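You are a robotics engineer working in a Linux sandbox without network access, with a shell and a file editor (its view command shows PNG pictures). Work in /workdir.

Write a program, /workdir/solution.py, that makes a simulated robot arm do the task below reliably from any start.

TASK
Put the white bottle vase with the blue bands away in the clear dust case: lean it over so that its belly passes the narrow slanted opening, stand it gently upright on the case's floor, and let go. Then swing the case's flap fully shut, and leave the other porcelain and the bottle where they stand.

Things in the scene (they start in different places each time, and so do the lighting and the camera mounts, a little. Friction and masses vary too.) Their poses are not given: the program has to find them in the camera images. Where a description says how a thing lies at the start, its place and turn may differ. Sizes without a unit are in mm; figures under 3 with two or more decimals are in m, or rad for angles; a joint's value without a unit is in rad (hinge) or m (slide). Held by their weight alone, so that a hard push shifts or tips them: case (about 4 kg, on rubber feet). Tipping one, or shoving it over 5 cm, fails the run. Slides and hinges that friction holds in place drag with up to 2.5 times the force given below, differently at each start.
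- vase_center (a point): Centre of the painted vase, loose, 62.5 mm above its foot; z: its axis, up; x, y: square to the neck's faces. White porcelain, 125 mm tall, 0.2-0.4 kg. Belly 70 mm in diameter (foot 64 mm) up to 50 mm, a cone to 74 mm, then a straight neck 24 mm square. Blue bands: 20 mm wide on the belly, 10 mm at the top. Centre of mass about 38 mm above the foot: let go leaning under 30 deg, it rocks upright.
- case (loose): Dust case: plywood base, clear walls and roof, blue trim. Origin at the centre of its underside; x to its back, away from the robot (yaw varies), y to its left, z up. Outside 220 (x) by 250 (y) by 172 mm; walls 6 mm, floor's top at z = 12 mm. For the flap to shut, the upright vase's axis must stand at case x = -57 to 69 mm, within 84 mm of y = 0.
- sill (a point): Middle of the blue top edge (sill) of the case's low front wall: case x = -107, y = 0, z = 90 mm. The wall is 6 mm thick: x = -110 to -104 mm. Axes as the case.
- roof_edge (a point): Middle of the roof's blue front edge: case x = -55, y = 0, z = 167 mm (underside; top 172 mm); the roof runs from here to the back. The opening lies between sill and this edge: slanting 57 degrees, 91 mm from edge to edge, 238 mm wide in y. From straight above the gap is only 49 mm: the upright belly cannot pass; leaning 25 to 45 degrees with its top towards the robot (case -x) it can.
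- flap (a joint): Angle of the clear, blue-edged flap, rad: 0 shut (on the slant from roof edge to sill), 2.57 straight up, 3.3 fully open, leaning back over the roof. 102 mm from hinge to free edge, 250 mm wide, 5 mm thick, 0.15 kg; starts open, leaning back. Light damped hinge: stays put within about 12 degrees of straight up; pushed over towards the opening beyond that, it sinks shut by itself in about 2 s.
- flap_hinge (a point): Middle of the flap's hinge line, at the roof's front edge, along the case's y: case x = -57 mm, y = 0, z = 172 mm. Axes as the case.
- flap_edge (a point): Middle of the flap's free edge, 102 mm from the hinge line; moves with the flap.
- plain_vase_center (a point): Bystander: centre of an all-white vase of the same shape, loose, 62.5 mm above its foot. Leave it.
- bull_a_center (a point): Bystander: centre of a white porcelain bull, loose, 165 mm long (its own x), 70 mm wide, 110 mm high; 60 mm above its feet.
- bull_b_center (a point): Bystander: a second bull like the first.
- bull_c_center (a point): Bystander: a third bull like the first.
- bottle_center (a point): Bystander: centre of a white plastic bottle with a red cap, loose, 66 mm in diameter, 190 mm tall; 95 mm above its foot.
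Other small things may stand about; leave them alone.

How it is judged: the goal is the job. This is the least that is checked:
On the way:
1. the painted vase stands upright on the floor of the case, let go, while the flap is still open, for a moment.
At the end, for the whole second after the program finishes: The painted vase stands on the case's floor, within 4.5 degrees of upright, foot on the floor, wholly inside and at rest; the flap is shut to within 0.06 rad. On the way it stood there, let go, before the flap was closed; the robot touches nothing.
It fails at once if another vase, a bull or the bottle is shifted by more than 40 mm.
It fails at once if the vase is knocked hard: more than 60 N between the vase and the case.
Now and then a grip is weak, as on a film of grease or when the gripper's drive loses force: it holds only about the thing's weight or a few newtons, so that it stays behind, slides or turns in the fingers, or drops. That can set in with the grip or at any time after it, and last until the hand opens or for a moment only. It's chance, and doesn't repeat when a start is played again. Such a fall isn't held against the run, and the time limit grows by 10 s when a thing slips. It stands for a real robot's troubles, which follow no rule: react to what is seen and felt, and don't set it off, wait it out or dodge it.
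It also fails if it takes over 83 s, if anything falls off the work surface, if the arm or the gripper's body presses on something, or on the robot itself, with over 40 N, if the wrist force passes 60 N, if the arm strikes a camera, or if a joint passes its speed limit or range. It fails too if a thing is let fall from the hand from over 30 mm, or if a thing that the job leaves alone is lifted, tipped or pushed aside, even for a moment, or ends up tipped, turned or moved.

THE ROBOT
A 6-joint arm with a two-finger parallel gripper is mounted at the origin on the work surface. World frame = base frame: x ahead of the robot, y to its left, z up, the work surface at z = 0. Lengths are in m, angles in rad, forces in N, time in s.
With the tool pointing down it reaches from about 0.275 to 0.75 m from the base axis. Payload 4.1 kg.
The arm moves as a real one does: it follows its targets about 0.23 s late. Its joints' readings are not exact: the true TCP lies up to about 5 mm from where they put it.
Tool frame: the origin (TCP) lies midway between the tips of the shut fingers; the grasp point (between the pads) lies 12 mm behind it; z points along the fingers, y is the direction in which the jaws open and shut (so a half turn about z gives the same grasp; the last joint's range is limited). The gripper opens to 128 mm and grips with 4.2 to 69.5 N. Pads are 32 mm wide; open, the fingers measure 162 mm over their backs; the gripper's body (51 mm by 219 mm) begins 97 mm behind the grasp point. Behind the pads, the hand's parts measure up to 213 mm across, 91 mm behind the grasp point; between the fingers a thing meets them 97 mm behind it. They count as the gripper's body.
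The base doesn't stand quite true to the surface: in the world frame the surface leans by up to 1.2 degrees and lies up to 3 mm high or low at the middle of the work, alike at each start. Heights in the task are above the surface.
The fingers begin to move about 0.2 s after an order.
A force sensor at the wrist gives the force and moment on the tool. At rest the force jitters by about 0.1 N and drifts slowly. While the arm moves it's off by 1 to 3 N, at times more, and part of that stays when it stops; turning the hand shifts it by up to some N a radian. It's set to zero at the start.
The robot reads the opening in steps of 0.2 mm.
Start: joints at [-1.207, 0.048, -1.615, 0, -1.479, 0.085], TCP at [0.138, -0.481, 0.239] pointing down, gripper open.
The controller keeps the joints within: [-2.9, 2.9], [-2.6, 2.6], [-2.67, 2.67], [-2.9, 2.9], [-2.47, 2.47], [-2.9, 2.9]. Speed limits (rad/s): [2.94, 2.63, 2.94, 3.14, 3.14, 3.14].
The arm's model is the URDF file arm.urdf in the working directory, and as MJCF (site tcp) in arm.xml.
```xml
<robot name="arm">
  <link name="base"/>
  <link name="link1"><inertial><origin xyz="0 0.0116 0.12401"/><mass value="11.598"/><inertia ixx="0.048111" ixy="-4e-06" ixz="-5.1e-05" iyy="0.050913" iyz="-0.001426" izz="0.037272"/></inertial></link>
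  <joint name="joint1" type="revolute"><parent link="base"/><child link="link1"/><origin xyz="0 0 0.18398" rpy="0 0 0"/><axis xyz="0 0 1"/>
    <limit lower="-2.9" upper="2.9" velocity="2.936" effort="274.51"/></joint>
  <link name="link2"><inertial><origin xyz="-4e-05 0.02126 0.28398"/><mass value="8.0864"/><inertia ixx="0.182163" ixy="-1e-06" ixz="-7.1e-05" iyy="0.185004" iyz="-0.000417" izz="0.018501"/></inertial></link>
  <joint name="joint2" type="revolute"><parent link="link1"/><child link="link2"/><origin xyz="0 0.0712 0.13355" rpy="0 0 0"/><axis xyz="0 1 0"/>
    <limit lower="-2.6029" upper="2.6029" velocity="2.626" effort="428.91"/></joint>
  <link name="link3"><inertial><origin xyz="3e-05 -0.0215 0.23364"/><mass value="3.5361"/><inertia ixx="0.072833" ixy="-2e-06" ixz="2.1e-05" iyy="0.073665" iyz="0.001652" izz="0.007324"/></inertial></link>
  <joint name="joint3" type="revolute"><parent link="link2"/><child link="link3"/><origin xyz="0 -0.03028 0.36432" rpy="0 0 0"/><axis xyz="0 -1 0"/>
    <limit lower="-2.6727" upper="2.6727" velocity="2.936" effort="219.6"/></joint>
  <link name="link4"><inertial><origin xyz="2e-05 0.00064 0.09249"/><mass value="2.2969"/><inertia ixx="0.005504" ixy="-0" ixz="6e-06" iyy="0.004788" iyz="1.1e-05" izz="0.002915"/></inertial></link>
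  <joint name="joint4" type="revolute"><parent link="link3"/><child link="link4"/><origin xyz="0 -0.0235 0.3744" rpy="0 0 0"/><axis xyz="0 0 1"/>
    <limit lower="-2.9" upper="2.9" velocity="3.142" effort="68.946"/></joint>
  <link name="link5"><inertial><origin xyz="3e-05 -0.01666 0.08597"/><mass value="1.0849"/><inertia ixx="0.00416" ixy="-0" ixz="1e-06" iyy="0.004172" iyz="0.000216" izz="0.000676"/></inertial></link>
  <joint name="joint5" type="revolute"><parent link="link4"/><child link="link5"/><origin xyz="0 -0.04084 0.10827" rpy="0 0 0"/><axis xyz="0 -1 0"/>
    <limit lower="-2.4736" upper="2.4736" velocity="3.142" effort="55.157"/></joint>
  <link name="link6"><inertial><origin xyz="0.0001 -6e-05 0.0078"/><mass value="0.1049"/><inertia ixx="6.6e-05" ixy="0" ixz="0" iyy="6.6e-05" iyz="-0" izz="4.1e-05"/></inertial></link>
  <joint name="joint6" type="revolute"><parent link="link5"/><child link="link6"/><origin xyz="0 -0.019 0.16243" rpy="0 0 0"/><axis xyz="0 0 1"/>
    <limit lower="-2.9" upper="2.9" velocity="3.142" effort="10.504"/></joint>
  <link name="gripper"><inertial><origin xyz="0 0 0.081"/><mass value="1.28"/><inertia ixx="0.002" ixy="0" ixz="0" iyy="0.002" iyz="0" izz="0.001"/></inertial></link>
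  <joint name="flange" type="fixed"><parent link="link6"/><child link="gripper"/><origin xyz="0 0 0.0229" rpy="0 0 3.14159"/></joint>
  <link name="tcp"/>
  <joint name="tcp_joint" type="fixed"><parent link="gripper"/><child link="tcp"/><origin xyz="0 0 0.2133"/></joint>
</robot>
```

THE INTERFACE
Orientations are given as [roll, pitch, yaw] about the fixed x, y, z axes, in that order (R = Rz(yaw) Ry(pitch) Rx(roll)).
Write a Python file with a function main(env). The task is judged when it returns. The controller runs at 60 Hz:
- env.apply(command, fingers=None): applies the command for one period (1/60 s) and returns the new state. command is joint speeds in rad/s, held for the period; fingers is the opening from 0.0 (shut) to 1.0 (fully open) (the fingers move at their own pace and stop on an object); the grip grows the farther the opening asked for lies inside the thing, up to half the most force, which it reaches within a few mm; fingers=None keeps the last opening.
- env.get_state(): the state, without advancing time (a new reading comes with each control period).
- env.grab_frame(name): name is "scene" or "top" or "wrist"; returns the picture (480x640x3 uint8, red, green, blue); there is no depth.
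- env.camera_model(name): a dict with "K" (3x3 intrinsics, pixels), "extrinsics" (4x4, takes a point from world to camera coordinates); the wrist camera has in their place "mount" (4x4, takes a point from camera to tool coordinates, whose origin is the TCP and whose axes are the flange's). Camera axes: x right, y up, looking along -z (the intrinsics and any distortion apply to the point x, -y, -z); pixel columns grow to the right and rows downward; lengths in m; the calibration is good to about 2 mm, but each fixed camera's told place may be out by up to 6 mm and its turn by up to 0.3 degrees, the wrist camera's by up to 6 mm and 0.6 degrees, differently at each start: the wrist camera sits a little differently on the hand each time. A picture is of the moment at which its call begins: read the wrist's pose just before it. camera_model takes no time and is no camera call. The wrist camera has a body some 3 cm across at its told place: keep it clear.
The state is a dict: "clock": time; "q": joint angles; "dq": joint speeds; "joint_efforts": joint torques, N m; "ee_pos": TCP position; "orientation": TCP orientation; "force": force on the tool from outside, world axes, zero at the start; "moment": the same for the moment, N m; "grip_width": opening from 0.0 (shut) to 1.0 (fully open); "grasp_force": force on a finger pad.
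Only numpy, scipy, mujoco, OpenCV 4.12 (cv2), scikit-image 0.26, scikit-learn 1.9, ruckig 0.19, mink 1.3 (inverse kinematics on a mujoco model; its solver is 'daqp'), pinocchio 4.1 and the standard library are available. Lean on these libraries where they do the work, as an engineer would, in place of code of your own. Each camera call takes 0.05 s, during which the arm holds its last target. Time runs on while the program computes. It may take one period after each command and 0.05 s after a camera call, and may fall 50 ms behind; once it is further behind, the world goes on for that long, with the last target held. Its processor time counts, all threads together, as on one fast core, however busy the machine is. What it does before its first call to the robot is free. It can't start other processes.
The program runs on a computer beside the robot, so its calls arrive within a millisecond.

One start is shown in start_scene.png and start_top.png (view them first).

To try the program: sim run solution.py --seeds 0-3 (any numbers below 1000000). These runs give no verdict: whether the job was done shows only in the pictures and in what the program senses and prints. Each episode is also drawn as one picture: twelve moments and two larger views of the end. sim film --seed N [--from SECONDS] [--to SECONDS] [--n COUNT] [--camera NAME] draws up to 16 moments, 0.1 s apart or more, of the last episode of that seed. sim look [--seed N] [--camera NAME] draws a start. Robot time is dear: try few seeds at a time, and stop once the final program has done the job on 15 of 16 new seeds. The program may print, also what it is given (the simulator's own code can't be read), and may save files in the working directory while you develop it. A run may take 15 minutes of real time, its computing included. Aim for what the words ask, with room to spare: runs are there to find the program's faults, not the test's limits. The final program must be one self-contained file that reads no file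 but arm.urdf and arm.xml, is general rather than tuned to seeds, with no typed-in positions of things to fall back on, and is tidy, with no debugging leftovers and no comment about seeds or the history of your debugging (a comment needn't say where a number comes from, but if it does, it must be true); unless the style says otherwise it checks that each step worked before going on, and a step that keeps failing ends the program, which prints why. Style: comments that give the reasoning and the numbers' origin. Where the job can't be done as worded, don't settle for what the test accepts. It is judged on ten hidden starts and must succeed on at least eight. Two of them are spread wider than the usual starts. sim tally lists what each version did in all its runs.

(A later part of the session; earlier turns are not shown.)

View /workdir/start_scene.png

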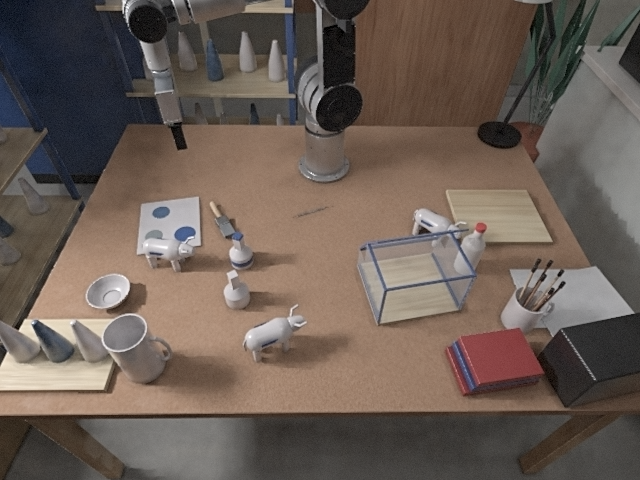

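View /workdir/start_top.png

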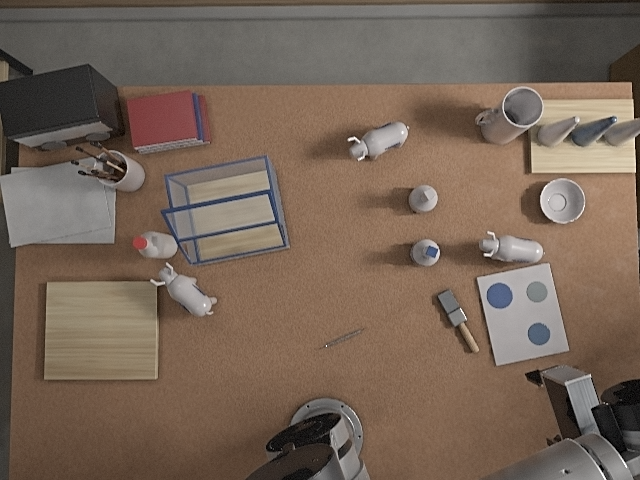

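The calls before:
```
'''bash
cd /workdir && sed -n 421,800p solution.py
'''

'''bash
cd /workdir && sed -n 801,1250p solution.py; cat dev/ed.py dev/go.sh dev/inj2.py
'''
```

```text
    Returns the best correlation and the pose there.
    """
    layers = [(apply(vase, solid), shade) for solid, shade in
              ((FOOT, 0.0), (BAND, 0.2), (CONE, 0.0), (NECK, 0.0), (CAP, 0.3))]
    if apply(inv(vase), view.eye)[2] < 30 * MM:  # seen from the foot's side of the band
        layers.reverse()
    hulls = [view.hull(solid) for solid, _ in layers]
    centre = apply(vase, (0, 0, 60 * MM))
    px = MM * view.K[0, 0] / norm(centre - view.eye)
    corners = np.vstack(hulls)[:, 0]
    low, high = corners.min(0) - int(6 * px + 1), corners.max(0) + int(6 * px + 1)
    first = np.maximum(low - int(slack * px + 1), 0)
    last = np.minimum(high + int(slack * px + 1), view.image.shape[1::-1])
    if (last - first < high - low).any():
        return 0.0, vase
    drawing = np.full((high - low)[::-1], -0.2, np.float32)
    for hull, (_, shade) in zip(hulls, layers):
        cv2.fillConvexPoly(drawing, np.int32(hull - low), shade)
    window = view.blueness[first[1]:last[1], first[0]:last[0]]
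    # Only the vase and a 6 mm rim count; for a search of the whole picture that would be too slow.
    rim = cv2.dilate(np.uint8(drawing > -0.1), np.ones((2 * int(6 * px + 1) + 1,) * 2, np.uint8))
    scores = cv2.matchTemplate(window, cv2.GaussianBlur(drawing, (0, 0), 1.2), cv2.TM_CCOEFF_NORMED,
                               mask=rim if slack < 50 else None)
    _, best, _, place = cv2.minMaxLoc(np.nan_to_num(scores, posinf=0))
    return best, pose(view.unproject(view.project(centre) + first + place - low, centre[2]) - centre) @ vase


def match_lying(view, vase, turns, slack):
    """The best match among the lying vase's poses turned about the vertical by `turns` degrees."""
    middle = pose(apply(vase, (0, 0, 30 * MM)))
    return max((match(view, middle @ at(0, 0, 0, turn * DEG) @ inv(middle) @ vase, slack) for turn in turns),
               key=lambda found: found[0])


def upright(vase):
    return vase[2, 2] > 0.9


def blue_spots(view):
    """Pixels in the middle of blue patches at least 12 mm wide, which leaves most trim out."""
    distance = (view.eye[2] - 0.1) / view.axes[2, 2]
    size = int(12 * MM * view.K[0, 0] / distance) | 1
    solid = cv2.erode(cv2.GaussianBlur(view.blueness, (0, 0), 0.8),
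                      cv2.getStructuringElement(cv2.MORPH_ELLIPSE, (size, size)))
    solid = cv2.GaussianBlur(solid, (0, 0), size / 4) * (1 - view.hidden)
    return peak_local_max(solid, min_distance=size, threshold_abs=0.02, num_peaks=40, exclude_border=False)[:, ::-1]


VASE_PARTS = [Part(CAP, 0, "red", 5), Part(BELLY, 0, "warmth", 2)]


def fit_standing_vase(view, vase, yaws, covered):
    """Refine an upright vase's pose, starting from each of `yaws` (degrees); None if it isn't there."""
    mask = view.hidden | view.cover(covered, 5)
    sigma = np.array([5, 5, 3, 0.7, 0.7, 15])

    def attempt(start):
        def place(x):
            return [start @ GRIP_HEIGHT @ nudge(x) @ inv(GRIP_HEIGHT)]
        x, met = fit_outlines(view, VASE_PARTS, place, sigma, (8, 4, 2, 2), lambda poses: mask)
        return place(x)[0], met

    vase, met = max((attempt(vase @ at(0, 0, 0, yaw * DEG)) for yaw in yaws), key=lambda fit: fit[1].sum())
    # In the case it is seen from the side, where the neck hides part of the belly's outline.
    return vase if met[0] > 0.5 and met[1] > (0.3 if covered else 0.6) else None


def fit_held_vase(view, held, reaches, tracking=True):
    """The vase's pose in the tool frame, last known as `held`; None if it isn't seen near that.

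    The pads leave it free only to slide in their plane and to turn about the jaws' axis.
    """
    def in_hand(x):
        return held @ GRIP_HEIGHT @ nudge(x) @ inv(GRIP_HEIGHT)

    x, met = fit_outlines(view, VASE_PARTS, lambda x: [view.hand @ in_hand(x)],
                          np.array([3, 0.3, 3, 0.3, 5, 1]), reaches)
    # While tracking, one clear part will do: glare can wash out the cap, a white background the belly.
    seen = (met[0] > 0.5 and met[1] > 0.25) or (tracking and met.max() > 0.75)
    return in_hand(x) if seen else None


class FreeSpace:
    """Distance to the nearest thing on the table, the painted vase aside, from the top picture."""

    CELL = 5 * MM

    def __init__(self, top, vase):
        self.grid = np.stack(np.meshgrid(np.arange(0.1, 0.9, self.CELL), np.arange(-0.6, 0.6, self.CELL),
                                         indexing="ij"), -1)
        shade = cv2.GaussianBlur(top.blueness, (0, 0), 1.0)
        plans = [top.project(np.dstack([self.grid, np.full(self.grid.shape[:2], z)])) for z in (0.0, 0.1)]
        things = np.abs(shade - np.median(lookup(shade, plans[0]))) > 0.11  # table to white is 0.2
        things &= top.cover([apply(vase, BELLY), apply(vase, CAP)], 4) == 0
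        # A thing's height is unknown, so it counts both where its foot and where its top would be.
        taken = sum(lookup(np.float32(things), uv) for uv in plans) > 0.5
        self.room = cv2.distanceTransform(np.uint8(~taken), cv2.DIST_L2, 5) * self.CELL

    def around(self, points):
        return map_coordinates(self.room, ((points[..., :2] - self.grid[0, 0]) / self.CELL).T, order=1).T


# ---------------------------------------------------------------- the arm

class Arm:
    """Kinematics, straight-line moves that stop on force, and the cameras."""

    LIMITS = np.array([2.9, 2.6, 2.67, 2.9, 2.47, 2.9]) - 0.02

    def __init__(self, env):
        self.env = env
        model = mujoco.MjModel.from_xml_path("arm.xml" if os.path.exists("arm.xml") else "/workdir/arm.xml")
        model.jnt_range[:] = np.c_[-self.LIMITS, self.LIMITS]
        self.configuration = mink.Configuration(model)
        self.task = mink.FrameTask("tcp", "site", position_cost=1.0, orientation_cost=0.3, lm_damping=1e-3)
        self.limits = [mink.ConfigurationLimit(model)]
        self.state = env.get_state()
        self.target = self.state["q"].copy()
        self.mount = env.camera_model("wrist")["mount"]

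    def fk(self, q):
        self.configuration.update(q)
        return self.configuration.get_transform_frame_to_world("tcp", "site").as_matrix()

    @property
    def hand(self):
        return self.fk(self.target)

    def ik(self, goal, q):
        self.configuration.update(q)
        self.task.set_target(mink.SE3.from_matrix(goal))
        for _ in range(10):
            step = mink.solve_ik(self.configuration, [self.task], 1.0, "daqp", 1e-6, limits=self.limits)
            self.configuration.integrate_inplace(step, 1.0)
            if norm(self.task.compute_error(self.configuration)) < 2e-4:
                return self.configuration.q
        return None

    def plan(self, goals, start=None, step=15 * MM):
        """Joint angles along straight lines through the goals; None if the arm can't follow them."""
        path = [self.target if start is None else start]
        for A, B in zip([self.fk(path[0])] + goals, goals):
            for T in between(A, B, step):
                q = self.ik(T, path[-1])
                if q is None or q[4] > -0.15:  # at joint 5 = 0 the wrist is singular
                    return None
                path.append(q)
        return np.array(path)

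    def command(self, q, fingers=None):
        self.state = self.env.apply((q - self.target) / DT, fingers)
        self.target = q

    def wait(self, seconds, fingers=None):
        for _ in range(round(seconds / DT)):
            self.command(self.target, fingers)

    def settle(self):
        """Wait for the arm, which lags by 0.23 s, to come to rest."""
        self.wait(0.25)
        for _ in range(30):
            if np.abs(self.state["dq"]).max() < 0.012:
                break
            self.wait(DT)

    def halt(self):
        """Take the target back to where the arm is, so that it does not press on."""
        for q in np.linspace(self.target, self.state["q"], 5)[1:]:
            self.command(q)

    def move(self, goals, speed=0.35, fingers=None, force=20.0, watch=None):
        """Go through the goals at up to `speed` m/s, calling watch(period) all along.

        Raises Contact, with the force, if that changes by more than `force` N on the way.
        """
        path = self.plan(goals)
        if path is None:
            raise Failure("a move is out of the arm's reach")
        # Progress u is the time a step takes at full speed; ruckig eases it in and out.
        travel = norm(np.diff([self.fk(q)[:3, 3] for q in path], axis=0), axis=1)
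        turning = np.abs(np.diff(path, axis=0)).max(1)
        joint_speed = min(1.5, 0.3 + 6 * speed)  # rad/s; 1.5 is about half the limits
        u = np.r_[0, np.cumsum(np.maximum(travel / speed, turning / joint_speed) + 1e-6)]
        joints = PchipInterpolator(u, path)
        request, timing = InputParameter(1), Trajectory(1)
        request.target_position, request.max_velocity = [u[-1]], [1.0]
        request.max_acceleration, request.max_jerk = [3.5], [30.0]
        Ruckig(1).calculate(request, timing)
        rest = self.state["force"]
        for k in range(1, int(timing.duration / DT) + 2):
            self.command(joints(timing.at_time(min(k * DT, timing.duration))[0][0]), fingers)
            push = self.state["force"] - rest
            if norm(push) > force:
                self.halt()
                raise Contact(push)
            if watch:
                watch(k)

    def look(self, name="wrist"):
        model = self.env.camera_model(name)
        if name != "wrist":
            return View(self.env.grab_frame(name), model["K"], inv(model["extrinsics"]))
        self.state = self.env.get_state()
        image = self.env.grab_frame(name)
        hand = self.fk(self.state["q"])
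        return View(image, model["K"], hand @ self.mount, hand, self.state["grip_width"])


# ---------------------------------------------------------------- the way in

# grip: the hand's tilt on the upright vase. lean: the vase's, in the opening. y: its lane (mm).
# swing: a sideways turn within the slot, which moves the wrist aside and costs no clearance.
Way = namedtuple("Way", "grip lean y swing")
STAGE_HEIGHT = 135  # mm: the foot is carried above the vases (125) and bulls (110)
SAFE_X = -54  # mm: the flap shuts from -57 mm on; 3 mm are for the measurement


def standing_x(tilt):
    """Case x (mm) for the upright vase that leaves 7.5 mm between fingers and hinge.

    It is kept 7 mm off the front wall (-69 mm), and no deeper than the flap needs with room to spare.
    """
    rise = 172 - FLOOR - grip(tilt)[2, 3] / MM
    return np.clip(-57 + (rise * np.sin(tilt) - 16 - 7.5) / np.cos(tilt), -62, -42)


def way_in(way):
    """The vase's poses in the case's frame, from upright before the opening to just above the floor.

    The belly is 70 mm wide and the gap, square to the axis, 49 cos(lean) + 77 sin(lean) mm:
    that leaves 7.5 mm a side at 36 degrees and 4.7 mm at 28. Through the narrows the axis runs
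    through the gap's middle; before and after, it keeps away from whichever edge is nearer.
    """
    def leaning(x, z, lean):
        belly = at(0, 0, 25)
        swing = pose(turn=(way.swing * lean / way.lean, 0, 0))
        return at(x, way.y, z) @ pose(turn=(0, -lean, 0)) @ belly @ swing @ inv(belly)

    inward = np.array([np.sin(way.lean), -np.cos(way.lean)])
    roofward = np.array([np.cos(way.lean), np.sin(way.lean)])
    middle = np.array([-79.5, 128.5])  # between the sill's inner corner and the roof's lower one
    through = [leaning(*(middle + depth * inward + aside * roofward), way.lean)
               for depth, aside in ((-14, -19), (2, -6), (14, 0), (38, 0), (54, 7), (70, 10))]
    x = standing_x(way.grip)
    return [leaning(-135, STAGE_HEIGHT, 0), *through,
            leaning(-34, 46, 22 * DEG), leaning(x + 8, 27, 10 * DEG), leaning(x, 17, 0)]


# ---------------------------------------------------------------- the job

class Job:
    def __init__(self, env):
        self.arm = Arm(env)
        self.home = self.arm.hand  # here the arm hides little from the fixed cameras
        self.case = self.case_from_above = self.flap = self.space = self.way = None
        self.bottles = []
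        self.held = None  # the vase in the tool frame, while it is gripped
        self.trust_grip = True  # until it has slipped once

    def say(self, text):
        print(f"{self.arm.state['clock']:5.1f} s  {text}")

    def local(self, T):
        """The pose's position in the case's frame, mm."""
        return apply(inv(self.case), T[:3, 3]) / MM

    def in_case(self, T):
        return (np.abs(self.local(T)[:2]) < (104, 119)).all()

    def standing_at(self, T):
        """An upright vase below the pose, on the case's floor or on the plane of its underside."""
        x, y, _ = self.local(T)
        return self.case @ at(x, y, FLOOR if self.in_case(T) else 0)

    def way_over(self, goal):
        """Poses that lead to the goal over everything: the flap's edge can be 274 mm high."""
        A, B = (pose((0, 0, max(0.0, 0.30 - T[2, 3]))) @ T for T in (self.arm.hand, goal))
        twists = [wrap(heading(T) - np.arctan2(T[1, 3], T[0, 3])) for T in (A, B)]
        if abs(twists[0] - twists[1]) < 140 * DEG:
            return [A, B, goal]
        # The shorter way round might lead through the last joint's limit.
        middle = (A + B)[:3, 3] / 2
        return [A, pose(middle, (0, 0, np.arctan2(middle[1], middle[0]) + np.mean(twists))) @ tool(0), B, goal]

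    def travel(self, goal, fingers=None):
        self.arm.move(self.way_over(goal), fingers=fingers)

    def reach(self, goal):
        """The joint angles after travelling to the goal; None if the arm can't."""
        path = self.arm.plan(self.way_over(goal), step=60 * MM)
        return None if path is None else path[-1]

    # ---- looking

    def case_viewpoint(self):
        """From here the wrist camera sees the sill, the hinge and the whole flap."""
        return (self.case if self.case_from_above is None else self.case_from_above) @ at(-165, 0, 300) @ tool(27 * DEG)

    def upright_guesses(self, views, least):
        """Upright vases under the first view's blue patches that look at least this alike, best first."""
        first, guesses = views[0], []
        for uv in blue_spots(first):
            below = self.standing_at(pose(first.unproject(uv, 0.13)))
            top = first.unproject(uv, below[2, 3] + 122 * MM)
            if 0.2 < norm(top[:2]) < 0.9:
                guesses.append(self.standing_at(pose(top)))
        scores = np.array([np.mean([match(view, vase)[0] for view in views]) for vase in guesses])
        return [guesses[i] for i in np.argsort(-scores) if scores[i] > least]

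    def survey(self):
        """Find and measure the case, calibrate the wrist camera, and return the vase's rough pose."""
        arm = self.arm
        top, scene = arm.look("top"), arm.look("scene")
        self.case = find_case(top, scene)
        guesses = self.upright_guesses([top, scene], 0.55)
        if not guesses:
            raise Failure("the painted vase is not to be seen")
        self.space, self.bottles = FreeSpace(top, guesses[0]), find_bottles(top)
        self.travel(self.case_viewpoint())
        arm.settle()
        arm.mount = calibrate_mount(arm.look(), arm.mount)
        view = arm.look()
        flap, _ = find_flap([view, top, scene], self.case, 2.3, 3.4)
        self.case, self.flap = fit_case(view, self.case, flap, doubt=15)
        self.case_from_above = self.case
        return guesses[0]

    def measure_vase(self, guess):
        """Go and look at the vase, standing or lying, with the wrist camera; None if it isn't near the guess."""
        arm, inside = self.arm, self.in_case(guess)
        if inside:
            # From where the leaning vase enters, the camera looks in under the hinge.
            goal = self.case @ way_in(self.way)[1] @ grip(self.way.grip)
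            x, y, _ = self.local(arm.hand)
            if x < -70 and abs(y) < 100:
                arm.move([goal], fingers=1.0)
            else:
                self.travel(self.case_viewpoint(), fingers=1.0)
                arm.move([goal])
        else:
            x, y, _ = guess[:3, 3]
            self.travel(pose((x, y, 0.30), (0, 0, np.arctan2(y, x))) @ tool(18 * DEG), fingers=1.0)
        arm.settle()
        view = arm.look()
        covered = []
        if inside:
            with suppress(Failure):  # if the opening is blocked, the case's last pose will do
                self.case, self.flap = fit_case(view, self.case, self.flap, 7.5)
            covered = [apply(self.case, FRONT_WALL), apply(self.case @ flap_pose(self.flap), FLAP_BARS[0])]
        # The guess is tried too, in case glare has washed the blue out.
        for vase in self.upright_guesses([view], 0.4)[:3] + [match(view, self.standing_at(guess), 20)[1]]:
            vase = fit_standing_vase(view, vase, (-30, 0, 30), covered)
            if vase is not None:
                return vase
        return None if inside else self.lying_vase(view)

    def lying_vase(self, view):
        """The vase lying on the table (its x pointing down) anywhere in this picture, or None."""
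        x, y, _ = self.local(pose(view.unproject(view.K[:2, 2], 0.0)))
        vase = self.case @ at(x, y, 35) @ pose(turn=(0, np.pi / 2, 0))
        _, vase = match_lying(view, vase, np.arange(0, 360, 15), 700)
        # Now in its true perspective, and either way round: the belly alone looks much the same.
        _, vase = match_lying(view, vase, (-10, 0, 10, 170, 180, 190), 20)
        # It rests either on its belly or, tipped 15 degrees further, on shoulder and neck.
        shoulder = at(35, 0, 50)
        tipped = vase @ shoulder @ pose(turn=(0, 15 * DEG, 0)) @ inv(shoulder)
        likeness, vase = max((match_lying(view, V, np.arange(-8, 9, 2), 15) for V in (vase, tipped)),
                             key=lambda found: found[0])
        return vase if likeness > ALIKE and not self.in_case(vase) else None

    def locate(self, guess):
        """The vase's measured pose: near the guess, or else wherever the fixed cameras find it."""
        vase = self.measure_vase(guess)
        if vase is not None:
            return vase
        self.say("the vase does not stand where it should: searching")
        self.travel(self.home, fingers=1.0)
        self.arm.settle()
        top, scene = self.arm.look("top"), self.arm.look("scene")
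        # In the case, the trim can hide it from above, so that is looked into in any event.
```

```text
        guesses = self.upright_guesses([top, scene], ALIKE)[:1] + [self.lying_vase(top), self.standing_at(self.case)]
        for guess in (guess for guess in guesses if guess is not None):
            vase = self.measure_vase(guess)
            if vase is not None:
                return vase
        raise Failure("the vase is not to be found, or lies where it cannot be picked up")

    # ---- planning

    def choose_way(self):
        """The roomiest way in that the arm can follow.

        With the hand tilted far, the wrist comes so near the shoulder that the elbow meets its
        limit. Another lane or a sideways swing gives it room; failing that, lean and grip give way.
        """
        for tilt, lean in ((26, 36), (23, 34), (22, 30), (18, 29), (14, 28)):
            # A positive swing takes the wrist to -y, so it helps most with the lane on that side.
            for swing, y in ((0, 0), (0, 45), (0, -45), (-12, 45), (12, -45), (-22, 45), (22, -45), (-22, 0), (22, 0)):
                way = Way(tilt * DEG, lean * DEG, y, swing * DEG)
                # Planned with 3 degrees in hand, as the vase may sit a little otherwise in the grip.
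                goals = [self.case @ V @ grip(way.grip + 3 * DEG) for V in way_in(way)]
                if min(map(self.bottle_clearance, goals)) > 12 * MM:
                    path = self.arm.plan(goals, step=60 * MM)
                    if path is not None and path[:, 4].max() < -0.3:
                        return way
        raise Failure("the arm cannot lean the vase far enough at this case")

    def bottle_clearance(self, hand):
        return min((box_distance(apply(inv(bottle) @ hand, HAND_POINTS), part)
                    for bottle in self.bottles for part in BOTTLE_BOXES), default=1.0)

    def clearance(self, hand):
        """From the hand, outside the case, to the tall things: case, flap and bottle."""
        points = apply(inv(self.case) @ hand, HAND_POINTS)
        return min(box_distance(points, CASE_BOX), box_distance(apply(inv(flap_pose(self.flap)), points), FLAP_BOX),
                   self.bottle_clearance(hand))

    def choose_face(self, vase, tilt):
        """The vase's frame, turned to the neck's best face to grip from; None if there is no room."""
        options = []
        for k in range(4):
            V = vase @ at(0, 0, 0, k * np.pi / 2)
            hand = V @ grip(tilt)
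            clearance = min(self.clearance(at(0, 0, z) @ hand) for z in (0, 35, 70, 105, 145, 200))
            fingers = self.space.around(apply(hand, box((-16, 16), (-39, 39), (0, -30)))).min()
            turn = abs(wrap(heading(V) - heading(self.case)))
            if clearance > 10 * MM and turn < 140 * DEG:  # further round, the last joint runs out
                # A quarter turn more is worth 8 mm of room, as long as room is scarce.
                options.append((turn * 5 * MM - min(clearance, 25 * MM) - min(fingers, 15 * MM), k, V))
        for _, _, V in sorted(options):
            if self.reach(V @ grip(tilt)) is not None:
                return V
        return None

    def free_spots(self, near):
        """Upright poses on the table with 15 mm or more around the belly, nearest to `near` first."""
        grid, room = self.space.grid[::3, ::3], self.space.room[::3, ::3]
        local = apply(inv(self.case), np.dstack([grid, np.zeros(grid.shape[:2])]))
        off_case = norm(np.maximum(np.abs(local[..., :2]) - CASE_BOX.max(0)[:2], 0), axis=-1)
        radius = norm(grid, axis=-1)
        spots = grid[(room > 50 * MM) & (off_case > 60 * MM) & (radius > 0.36) & (radius < 0.68)]
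        for spot in spots[np.argsort(norm(spots - near[:2, 3], axis=1))][:400]:
            yield self.standing_at(pose(np.r_[spot, 0]))

    def has_room(self, hand):
        """Whether the hand is clear of everything at this pose outside the case, and straight above it."""
        points = apply(hand, HAND_POINTS[HAND_POINTS[:, 2] < -0.1])
        return (min(self.clearance(at(0, 0, z) @ hand) for z in (0, 50, 100, 150)) > 8 * MM
                and (self.space.around(points[points[:, 2] < STAGE_HEIGHT * MM]) > 0).all())

    # ---- holding the vase

    def gripping(self):
        return NECK_WIDTH / 2 < self.arm.state["grip_width"] * FULL_OPENING < 1.5 * NECK_WIDTH

    def vase_now(self):
        return self.arm.hand @ self.held

    def height(self):
        """Of the held vase's foot above the surface below it, mm."""
        return (self.vase_now()[2, 3] - self.standing_at(self.vase_now())[2, 3]) / MM

    def under_roof(self):
        """Whether the vase is so far in that the hinge hides it; its foot is then near the floor."""
        return self.in_case(self.vase_now()) and self.local(self.vase_now())[2] < 42

    def watch(self, period=0):
        """Raise Slipped if the grip has weakened, or if the vase no longer sits in it as it did."""
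        if not self.gripping() or (self.trust_grip and self.arm.state["grasp_force"] < 20):  # normally 35 N
            raise Slipped
        if period % 12 or self.under_roof():  # 12 periods and the picture's 3 make a quarter of a second
            return
        for _ in range(2):  # a second picture rules out a chance edge in the background
            now = fit_held_vase(self.arm.look(), self.held, (5, 2))
            # The foot shows both sliding and turning; a firm grip keeps it within 1 mm.
            if now is not None and norm(now[:3, 3] - self.held[:3, 3]) < 3.5 * MM:
                return
        raise Slipped

    def measure_held(self, view):
        held = fit_held_vase(view, self.held, (8, 4, 2))
        if held is None:
            raise Slipped
        return held

    def refind_held(self):
        """Measure anew how the vase sits in the fingers. False if it is not seen there."""
        view = self.arm.look()
        if not self.gripping():
            return False
        # It may have turned from where it was towards hanging straight down, and slid along its axis.
        up = (view.hand @ self.held)[2, :3]
        hang = np.arctan2(up[0], up[2])
        for slide, turn in product((0, 12, 24), np.linspace(0, hang, 1 + int(abs(hang) / (6 * DEG)))):
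            guess = self.held @ GRIP_HEIGHT @ pose(turn=(0, turn, 0)) @ inv(GRIP_HEIGHT) @ at(0, 0, -slide)
            held = fit_held_vase(view, guess, (10, 5, 2), tracking=False)
            if held is not None:
                self.held = held
                return True
        return False

    def carry(self, vases, speed, force=12.0):
        self.arm.move([V @ inv(self.held) for V in vases], speed, force=force, watch=self.watch)

    def close_on(self, hold):
        """Shut the fingers on the neck; `hold` is the tool in the vase's frame."""
        self.arm.settle()
        self.arm.wait(0.55, fingers=0.0)  # 0.2 s to start, then 150 mm/s
        self.held, self.trust_grip = inv(hold), True
        if not self.gripping():
            raise Slipped

    def pick(self, vase, tilt):
        """Grip the vase by the neck, coming down along its axis, and lift it clear of the table."""
        arm = self.arm
        self.travel(vase @ at(0, 0, 60) @ grip(tilt), fingers=0.7)
        arm.settle()
        vase = fit_standing_vase(arm.look(), vase, [0], [])
        if vase is None:
            raise Slipped  # it is not standing where it was seen
        arm.wait(0.2, fingers=AJAR)
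        arm.move([vase @ at(0, 0, 50) @ grip(tilt), vase @ grip(tilt)], 0.12, force=10.0)
        self.close_on(grip(tilt))
        self.held = self.measure_held(arm.look())
        # A short lift first: if the grip doesn't hold, the vase has not far to fall.
        self.carry([at(0, 0, 12) @ self.vase_now()], 0.06, force=30.0)  # the grip's preload goes too
        arm.settle()
        self.watch()

    def lower(self, height=5):
        """Lower the vase, now up to about `height` mm above the surface, until that carries it.

        The arm is stiff and stops late: it presses by roughly 1.3 N for each mm/s, hence the crawl.
        """
        self.arm.settle()
        # 3 N is about the vase's weight. If no push is felt by 6 mm past the surface,
        # the vase is down all the same and slides in a weak grip.
        with suppress(Contact):
            self.arm.move([at(0, 0, -height - 6) @ self.arm.hand], 0.007 if height <= 5 else 0.012, force=3.0)

    def let_go(self):
        """Open the fingers, draw them back along their length, and return where the vase was left."""
        arm, vase = self.arm, self.vase_now()
        arm.wait(0.55, fingers=AJAR if vase[2, 2] > 0.98 else 0.6)  # a leaning one needs room to rock
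        self.held = None
        for back in (100, 60, 30, 0):  # a far-tilted hand may lack the room, and rises instead
            goals = [arm.hand @ at(0, 0, -back), at(0, 0, 100 - back) @ arm.hand @ at(0, 0, -back)]
            if arm.plan(goals) is not None:
                break
        arm.move(goals, 0.15)
        return self.standing_at(vase)

    def resting(self, spot):
        """The held vase 5 mm above the spot, upright unless it has turned far in the fingers.

        The hand cannot tilt much over 40 degrees down here, nor in the case less than planned;
        the vase then leans by the rest. Let go leaning under 30 degrees, it rocks upright.
        """
        tilt = np.arctan2(self.held[2, 0], -self.held[2, 2])
        possible = np.clip(tilt, self.way.grip if self.in_case(spot) else 0, 40 * DEG)
        lean = np.clip(tilt - possible, -22 * DEG, 22 * DEG)
        return spot @ at(0, 0, 5 + 32 * abs(np.sin(lean))) @ pose(turn=(0, lean, 0))

    def follow_down(self, plan, speed, known):
        """Carry the vase along plan() and lower it, planning anew each time it slips on the way.

        While its place in the fingers is not `known`, it may hang 30 mm lower than believed.
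        """
        for _ in range(12):
            spare = 3 if known else 30
            *over, down = plan()
            try:
                self.arm.move([V @ inv(self.held) for V in over + [at(0, 0, spare) @ down]], speed, force=7.0,
                              watch=self.watch if known else None)
                break
            except Contact:
                return
            except Slipped:
                if not self.gripping():
                    return
                known = self.refind_held()
        if self.gripping():
            self.lower(self.height())

    def free_place(self):
        """The nearest place on the table where the held vase can be stood and gripped again."""
        yaw = at(0, 0, 0, heading(inv(self.case) @ self.arm.hand))
        for spot in (spot @ yaw for spot in self.free_spots(self.vase_now())):
            hand = self.resting(spot) @ inv(self.held)
            if (self.has_room(hand) and self.reach(at(0, 0, -16) @ hand) is not None
                    and self.choose_face(spot, self.way.grip) is not None):
                return spot
        raise Failure("there is no free place to stand the vase")

    def set_aside(self, spot, known=True):
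        """Stand the vase on this place of the table, to be gripped afresh."""
        def plan():
            now, down = self.vase_now(), self.resting(spot)
            if norm((now - spot)[:2, 3]) < 20 * MM:
                return [down]
            rise = max(0.0, STAGE_HEIGHT * MM - now[2, 3])
            return [pose((0, 0, rise)) @ now, pose((0, 0, now[2, 3] + rise - down[2, 3])) @ down, down]

        self.follow_down(plan, 0.25, known)

    # ---- the steps

    def bring_to_case(self):
        """Lift the vase over the other things and take it round to the front of the case."""
        now = self.vase_now()
        x, y, z = self.local(now)
        lifted = at(0, 0, STAGE_HEIGHT + 10 - z) @ now
        # Beside the case the hand first moves to its front, and turns only there.
        ahead = pose(self.case[:3, 0] * min(0, -210 - x) * MM) @ lifted
        front = self.case @ at(-210, np.clip(y, self.way.y - 60, self.way.y + 60), STAGE_HEIGHT + 10)
        self.carry([lifted, ahead, front, self.case @ way_in(self.way)[0]], 0.25)

    def insert(self):
        """Lean the vase, pass it through the opening and stand it on the floor."""
        arm, route = self.arm, way_in(self.way)
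        self.carry([self.case @ route[1]], 0.15)
        # Vase and opening in one picture: the arm's and the camera's errors drop out between them.
        arm.settle()
        self.watch()
        view = arm.look()
        self.held = self.measure_held(view)
        self.case, self.flap = fit_case(view, self.case, self.flap, 7.5,
                                        [apply(view.hand @ self.held, s) for s in (BELLY, CAP)])
        self.carry([self.case @ V for V in route[1:]], 0.06, force=8.0)
        self.lower()

    def rescue(self, origin):
        """After a slip or a bump: get the vase, picked up at `origin`, to where it can be let go."""
        self.trust_grip = False
        if not self.gripping():
            return
        if self.height() < 30:
            self.lower(self.height())
            return
        known = self.refind_held()
        now = self.vase_now()
        x, y, z = self.local(now)
        if self.in_case(now) and z < 95 and x > -75:
            # The foot is in behind the sill: going on is safer than pulling the belly out again.
            x = standing_x(self.way.grip)
            self.follow_down(lambda: [self.resting(self.case @ at(x, y, FLOOR))], 0.05, known)
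        elif norm((now - origin)[:2, 3]) < 15 * MM:
            self.set_aside(self.standing_at(origin) @ at(0, 0, 0, heading(inv(self.case) @ self.arm.hand)), known)
        else:
            if abs(y) < 125 and x > -135:
                # Take the hand back the way it came, whatever the vase does meanwhile.
                stage, entry = (self.case @ V @ grip(self.way.grip) for V in way_in(self.way)[:2])
                with suppress(Contact):
                    self.arm.move([entry, stage] if x > -95 else [stage], 0.12, force=12.0)
                known = self.refind_held()
            if self.gripping():
                self.set_aside(self.free_place(), known)

    def put_in(self, vase):
        """Take the vase from the table into the case, or if its neck is too hemmed in, to a free place."""
        face = self.choose_face(vase, self.way.grip)
        if face is not None:
            self.pick(face, self.way.grip)
            self.bring_to_case()
            self.insert()
            return
        for tilt in (10 * DEG, 35 * DEG, 0.0):
            face = self.choose_face(vase, tilt)
            if face is not None:
                self.say("no room to grip the vase as needed: moving it to a free place first")
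                self.pick(face, tilt)
                self.set_aside(self.free_place())
                return
        raise Failure("there is no room for the hand at the vase")

    def plan_standing_up(self, vase):
        """For a lying vase: a hold on its neck, and the hand's poses from lifting it to setting it down."""
        # A steep hand is easy now but tilts far once the vase is upright, and the other way round.
        # Rolling the hold about the vase's axis leans the hand away from a wall.
        for roll, tilt, half_turn in product((0, 20, -20, 35, -35), (60, 48, 75, 90, 105), (0, np.pi)):
            turned = vase @ at(0, 0, 0, roll * DEG)
            hold = at(6, 0, 97) @ tool(tilt * DEG) @ at(0, 0, 0, half_turn)
            lowest = apply(inv(self.case) @ turned @ hold, HAND_POINTS)[:, 2].min() / MM
            back = max(0.0, 4 - lowest)  # mm that the fingers stay back, to keep off the table
            hold = at(-back, 0, 0) @ hold
            hand = turned @ hold
            start = self.reach(hand @ at(0, 0, -70)) if back < 10 and self.has_room(hand) else None
            if start is None or self.arm.plan([hand], start) is None:
                continue
            yaw = heading(inv(self.case) @ vase @ pose(turn=(0, -np.pi / 2, 0)))
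            for spot, turn in product(islice(self.free_spots(vase), 0, None, 80), (0, 60, -60, 120, -120)):
                # Let go on its foot's edge, leaning 18 degrees, it rocks upright.
                down = spot @ at(0, 0, 15, yaw + turn * DEG) @ pose(turn=(0, 18 * DEG, 0)) @ hold
                goals = [at(0, 0, 200) @ hand, at(0, 0, STAGE_HEIGHT) @ down, down]
                away = at(0, 0, -12) @ down @ at(0, 0, -100)
                if not self.has_room(down):
                    continue
                path = self.arm.plan(goals + [at(0, 0, -12) @ down, away, at(0, 0, 160) @ away], start, 60 * MM)
                if (path is not None and path[:, 4].max() < -0.4 and np.abs(path[:, 5]).max() < 2.7
                        and min(self.clearance(self.arm.fk(q)) for q in path) > 8 * MM):
                    return turned, hold, goals
        raise Failure("the vase lies where the hand cannot stand it up")

    def stand_up(self, vase):
        """Take a fallen vase by the neck, turn it foot down and stand it on a free place."""
        vase, hold, goals = self.plan_standing_up(vase)
        self.travel(vase @ hold @ at(0, 0, -70), fingers=AJAR)
        self.arm.move([vase @ hold], 0.1, force=10.0)
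        self.close_on(hold)
        self.arm.move(goals, 0.2, force=30.0)
        self.lower()

    def move_deeper(self, vase):
        """Grip the vase in the case with the hand tilted further, and stand it out of the flap's way."""
        x, y, _ = self.local(vase)
        # The neck may be turned; the closing pads turn it square as far as they have to.
        yaw = np.clip(wrap(heading(inv(self.case) @ vase), np.pi / 2), -10 * DEG, 10 * DEG)
        hold = grip(34 * DEG)
        hand = self.case @ at(x, y, FLOOR, yaw) @ hold
        self.arm.move([hand @ at(0, 0, -90)], fingers=AJAR)
        self.arm.move([hand], 0.08, force=10.0)
        self.close_on(hold)
        self.carry([self.case @ at(x, y, FLOOR + 5, yaw), self.case @ at(-42, np.clip(y, -60, 60), FLOOR + 5)],
                   0.05, force=30.0)
        self.lower()

    def stow_vase(self, guess):
        """Work on the vase until it is seen standing in the case, let go and clear of the flap."""
        for _ in range(6):
            vase = self.locate(guess)
            x, y, _ = self.local(vase)
            if self.in_case(vase) and x > SAFE_X:
                self.say(f"the vase stands in the case at x = {x:.0f}, y = {y:.0f} mm")
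                return
            try:
                if not upright(vase):
                    self.say("the vase has fallen over")
                    self.stand_up(vase)
                elif self.in_case(vase):
                    self.move_deeper(vase)
                else:
                    self.put_in(vase)
            except (Slipped, Contact) as trouble:
                self.say("the vase slipped" if isinstance(trouble, Slipped) else "something was touched")
                if self.held is None:
                    self.arm.move([at(0, 0, 60) @ self.arm.hand], 0.15)
                    guess = vase
                    continue
                self.rescue(vase)
            guess = self.let_go()
        raise Failure("the vase is still not in its place after six goes")

    def push_flap_over(self):
        """Push the flap from behind with the shut fingers, from fully open to 53 degrees past upright."""
        arm = self.arm
        for tilt in (0, 10 * DEG, 20 * DEG):
            # The fingers' near face follows the free edge, and draws up along it: friction
            # then lifts the flap and cannot wedge it against its hinge.
            sweep = []
            for angle in np.linspace(3.35, 1.65, 10):
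                x, _, z = apply(flap_pose(angle), (5 * MM, 0, 102 * MM)) / MM
                overlap = np.interp(angle, (FLAP_UPRIGHT, 3.3), (22, 42))
                sweep.append(self.case @ at(x, 0, z) @ tool(tilt) @ at(16, 0, overlap))
            behind = sweep[0] @ at(18, 0, 0)
            above = pose((0, 0, 0.31 - behind[2, 3])) @ behind
            goals = [self.case_viewpoint(), above, behind]
            if arm.plan(goals + sweep, step=60 * MM) is not None:
                break
        else:
            raise Failure("the flap's edge is out of the arm's reach")
        arm.move(goals[:2], fingers=0.0)
        arm.move(goals[2:], 0.2, force=12.0)
        arm.move(sweep, 0.12, force=15.0)
        arm.move([at(0, 0, 50) @ arm.hand, self.case_viewpoint()], fingers=1.0)

    def press_flap(self):
        """Press a flap that has stopped short on down with the fingertips, 85 mm from the hinge."""
        def pressing(angle):
            return self.case @ pose(apply(flap_pose(angle), (18 * MM, 0, 85 * MM))) @ tool(25 * DEG)

        arc = [pressing(angle) for angle in np.linspace(self.flap + 0.3, 0.08, 8)]
        self.arm.move([at(0, 0, 30) @ arc[0], arc[0]], 0.2, fingers=0.0)
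        with suppress(Contact):
            self.arm.move(arc[1:], 0.03, force=6.0)
            self.arm.move([pressing(-0.15)], 0.006, force=4.0)  # a crawl, as the flap meets the sill
        self.arm.move([self.arm.hand @ at(0, 0, -40), self.case_viewpoint()], 0.2)

    def shut_flap(self):
        arm = self.arm
        for _ in range(3):
            if self.flap > 1.7:
                self.push_flap_over()
            else:
                self.press_flap()
            for _ in range(5):  # it takes about 2 s to sink
                arm.wait(0.5, fingers=1.0)
                # The case as first measured from this same viewpoint, so the arm's errors drop out.
                self.flap = measure_flap(arm.look(), self.case_from_above)
                if self.flap < 0.025:
                    self.say(f"the flap is shut ({self.flap:.2f} rad)")
                    return
            self.say(f"the flap has stopped at {self.flap:.2f} rad")
        raise Failure("the flap will not shut")

    def run(self):
        guess = self.survey()
        self.way = self.choose_way()
        self.say(f"the vase will lean {self.way.lean / DEG:.0f} degrees, gripped at {self.way.grip / DEG:.0f}")
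        self.stow_vase(guess)
        self.shut_flap()
        self.arm.wait(0.5)


def main(env):
    try:
        Job(env).run()
    except Failure as reason:
        print("Stopped:", reason)
    except Contact:
        print("Stopped: the hand met something where the way should be clear")
s=open('/workdir/solution.py').read()
def rep(a,b):
    global s
    assert s.count(a)==1,(s.count(a),a);s=s.replace(a,b)
def cut(a,b,new):
    global s
    i=s.index(a);j=s.index(b,i);s=s[:i]+new+s[j:]
def save(): open('/workdir/solution.py','w').write(s)
cd /workdir; cat solution.py dev/tail.py $2 > dev/run.py; sim run dev/run.py --seeds $1

def standing_x(t): return -59.
_sf=Job.shut_flap
def _s2(s):
    _sf(s);s.flap=0.1;s.press_flap();s.arm.wait(.5,fingers=1.);print('after press',measure_flap(s.arm.look(),s.case_from_above))
Job.shut_flap=_s2
```

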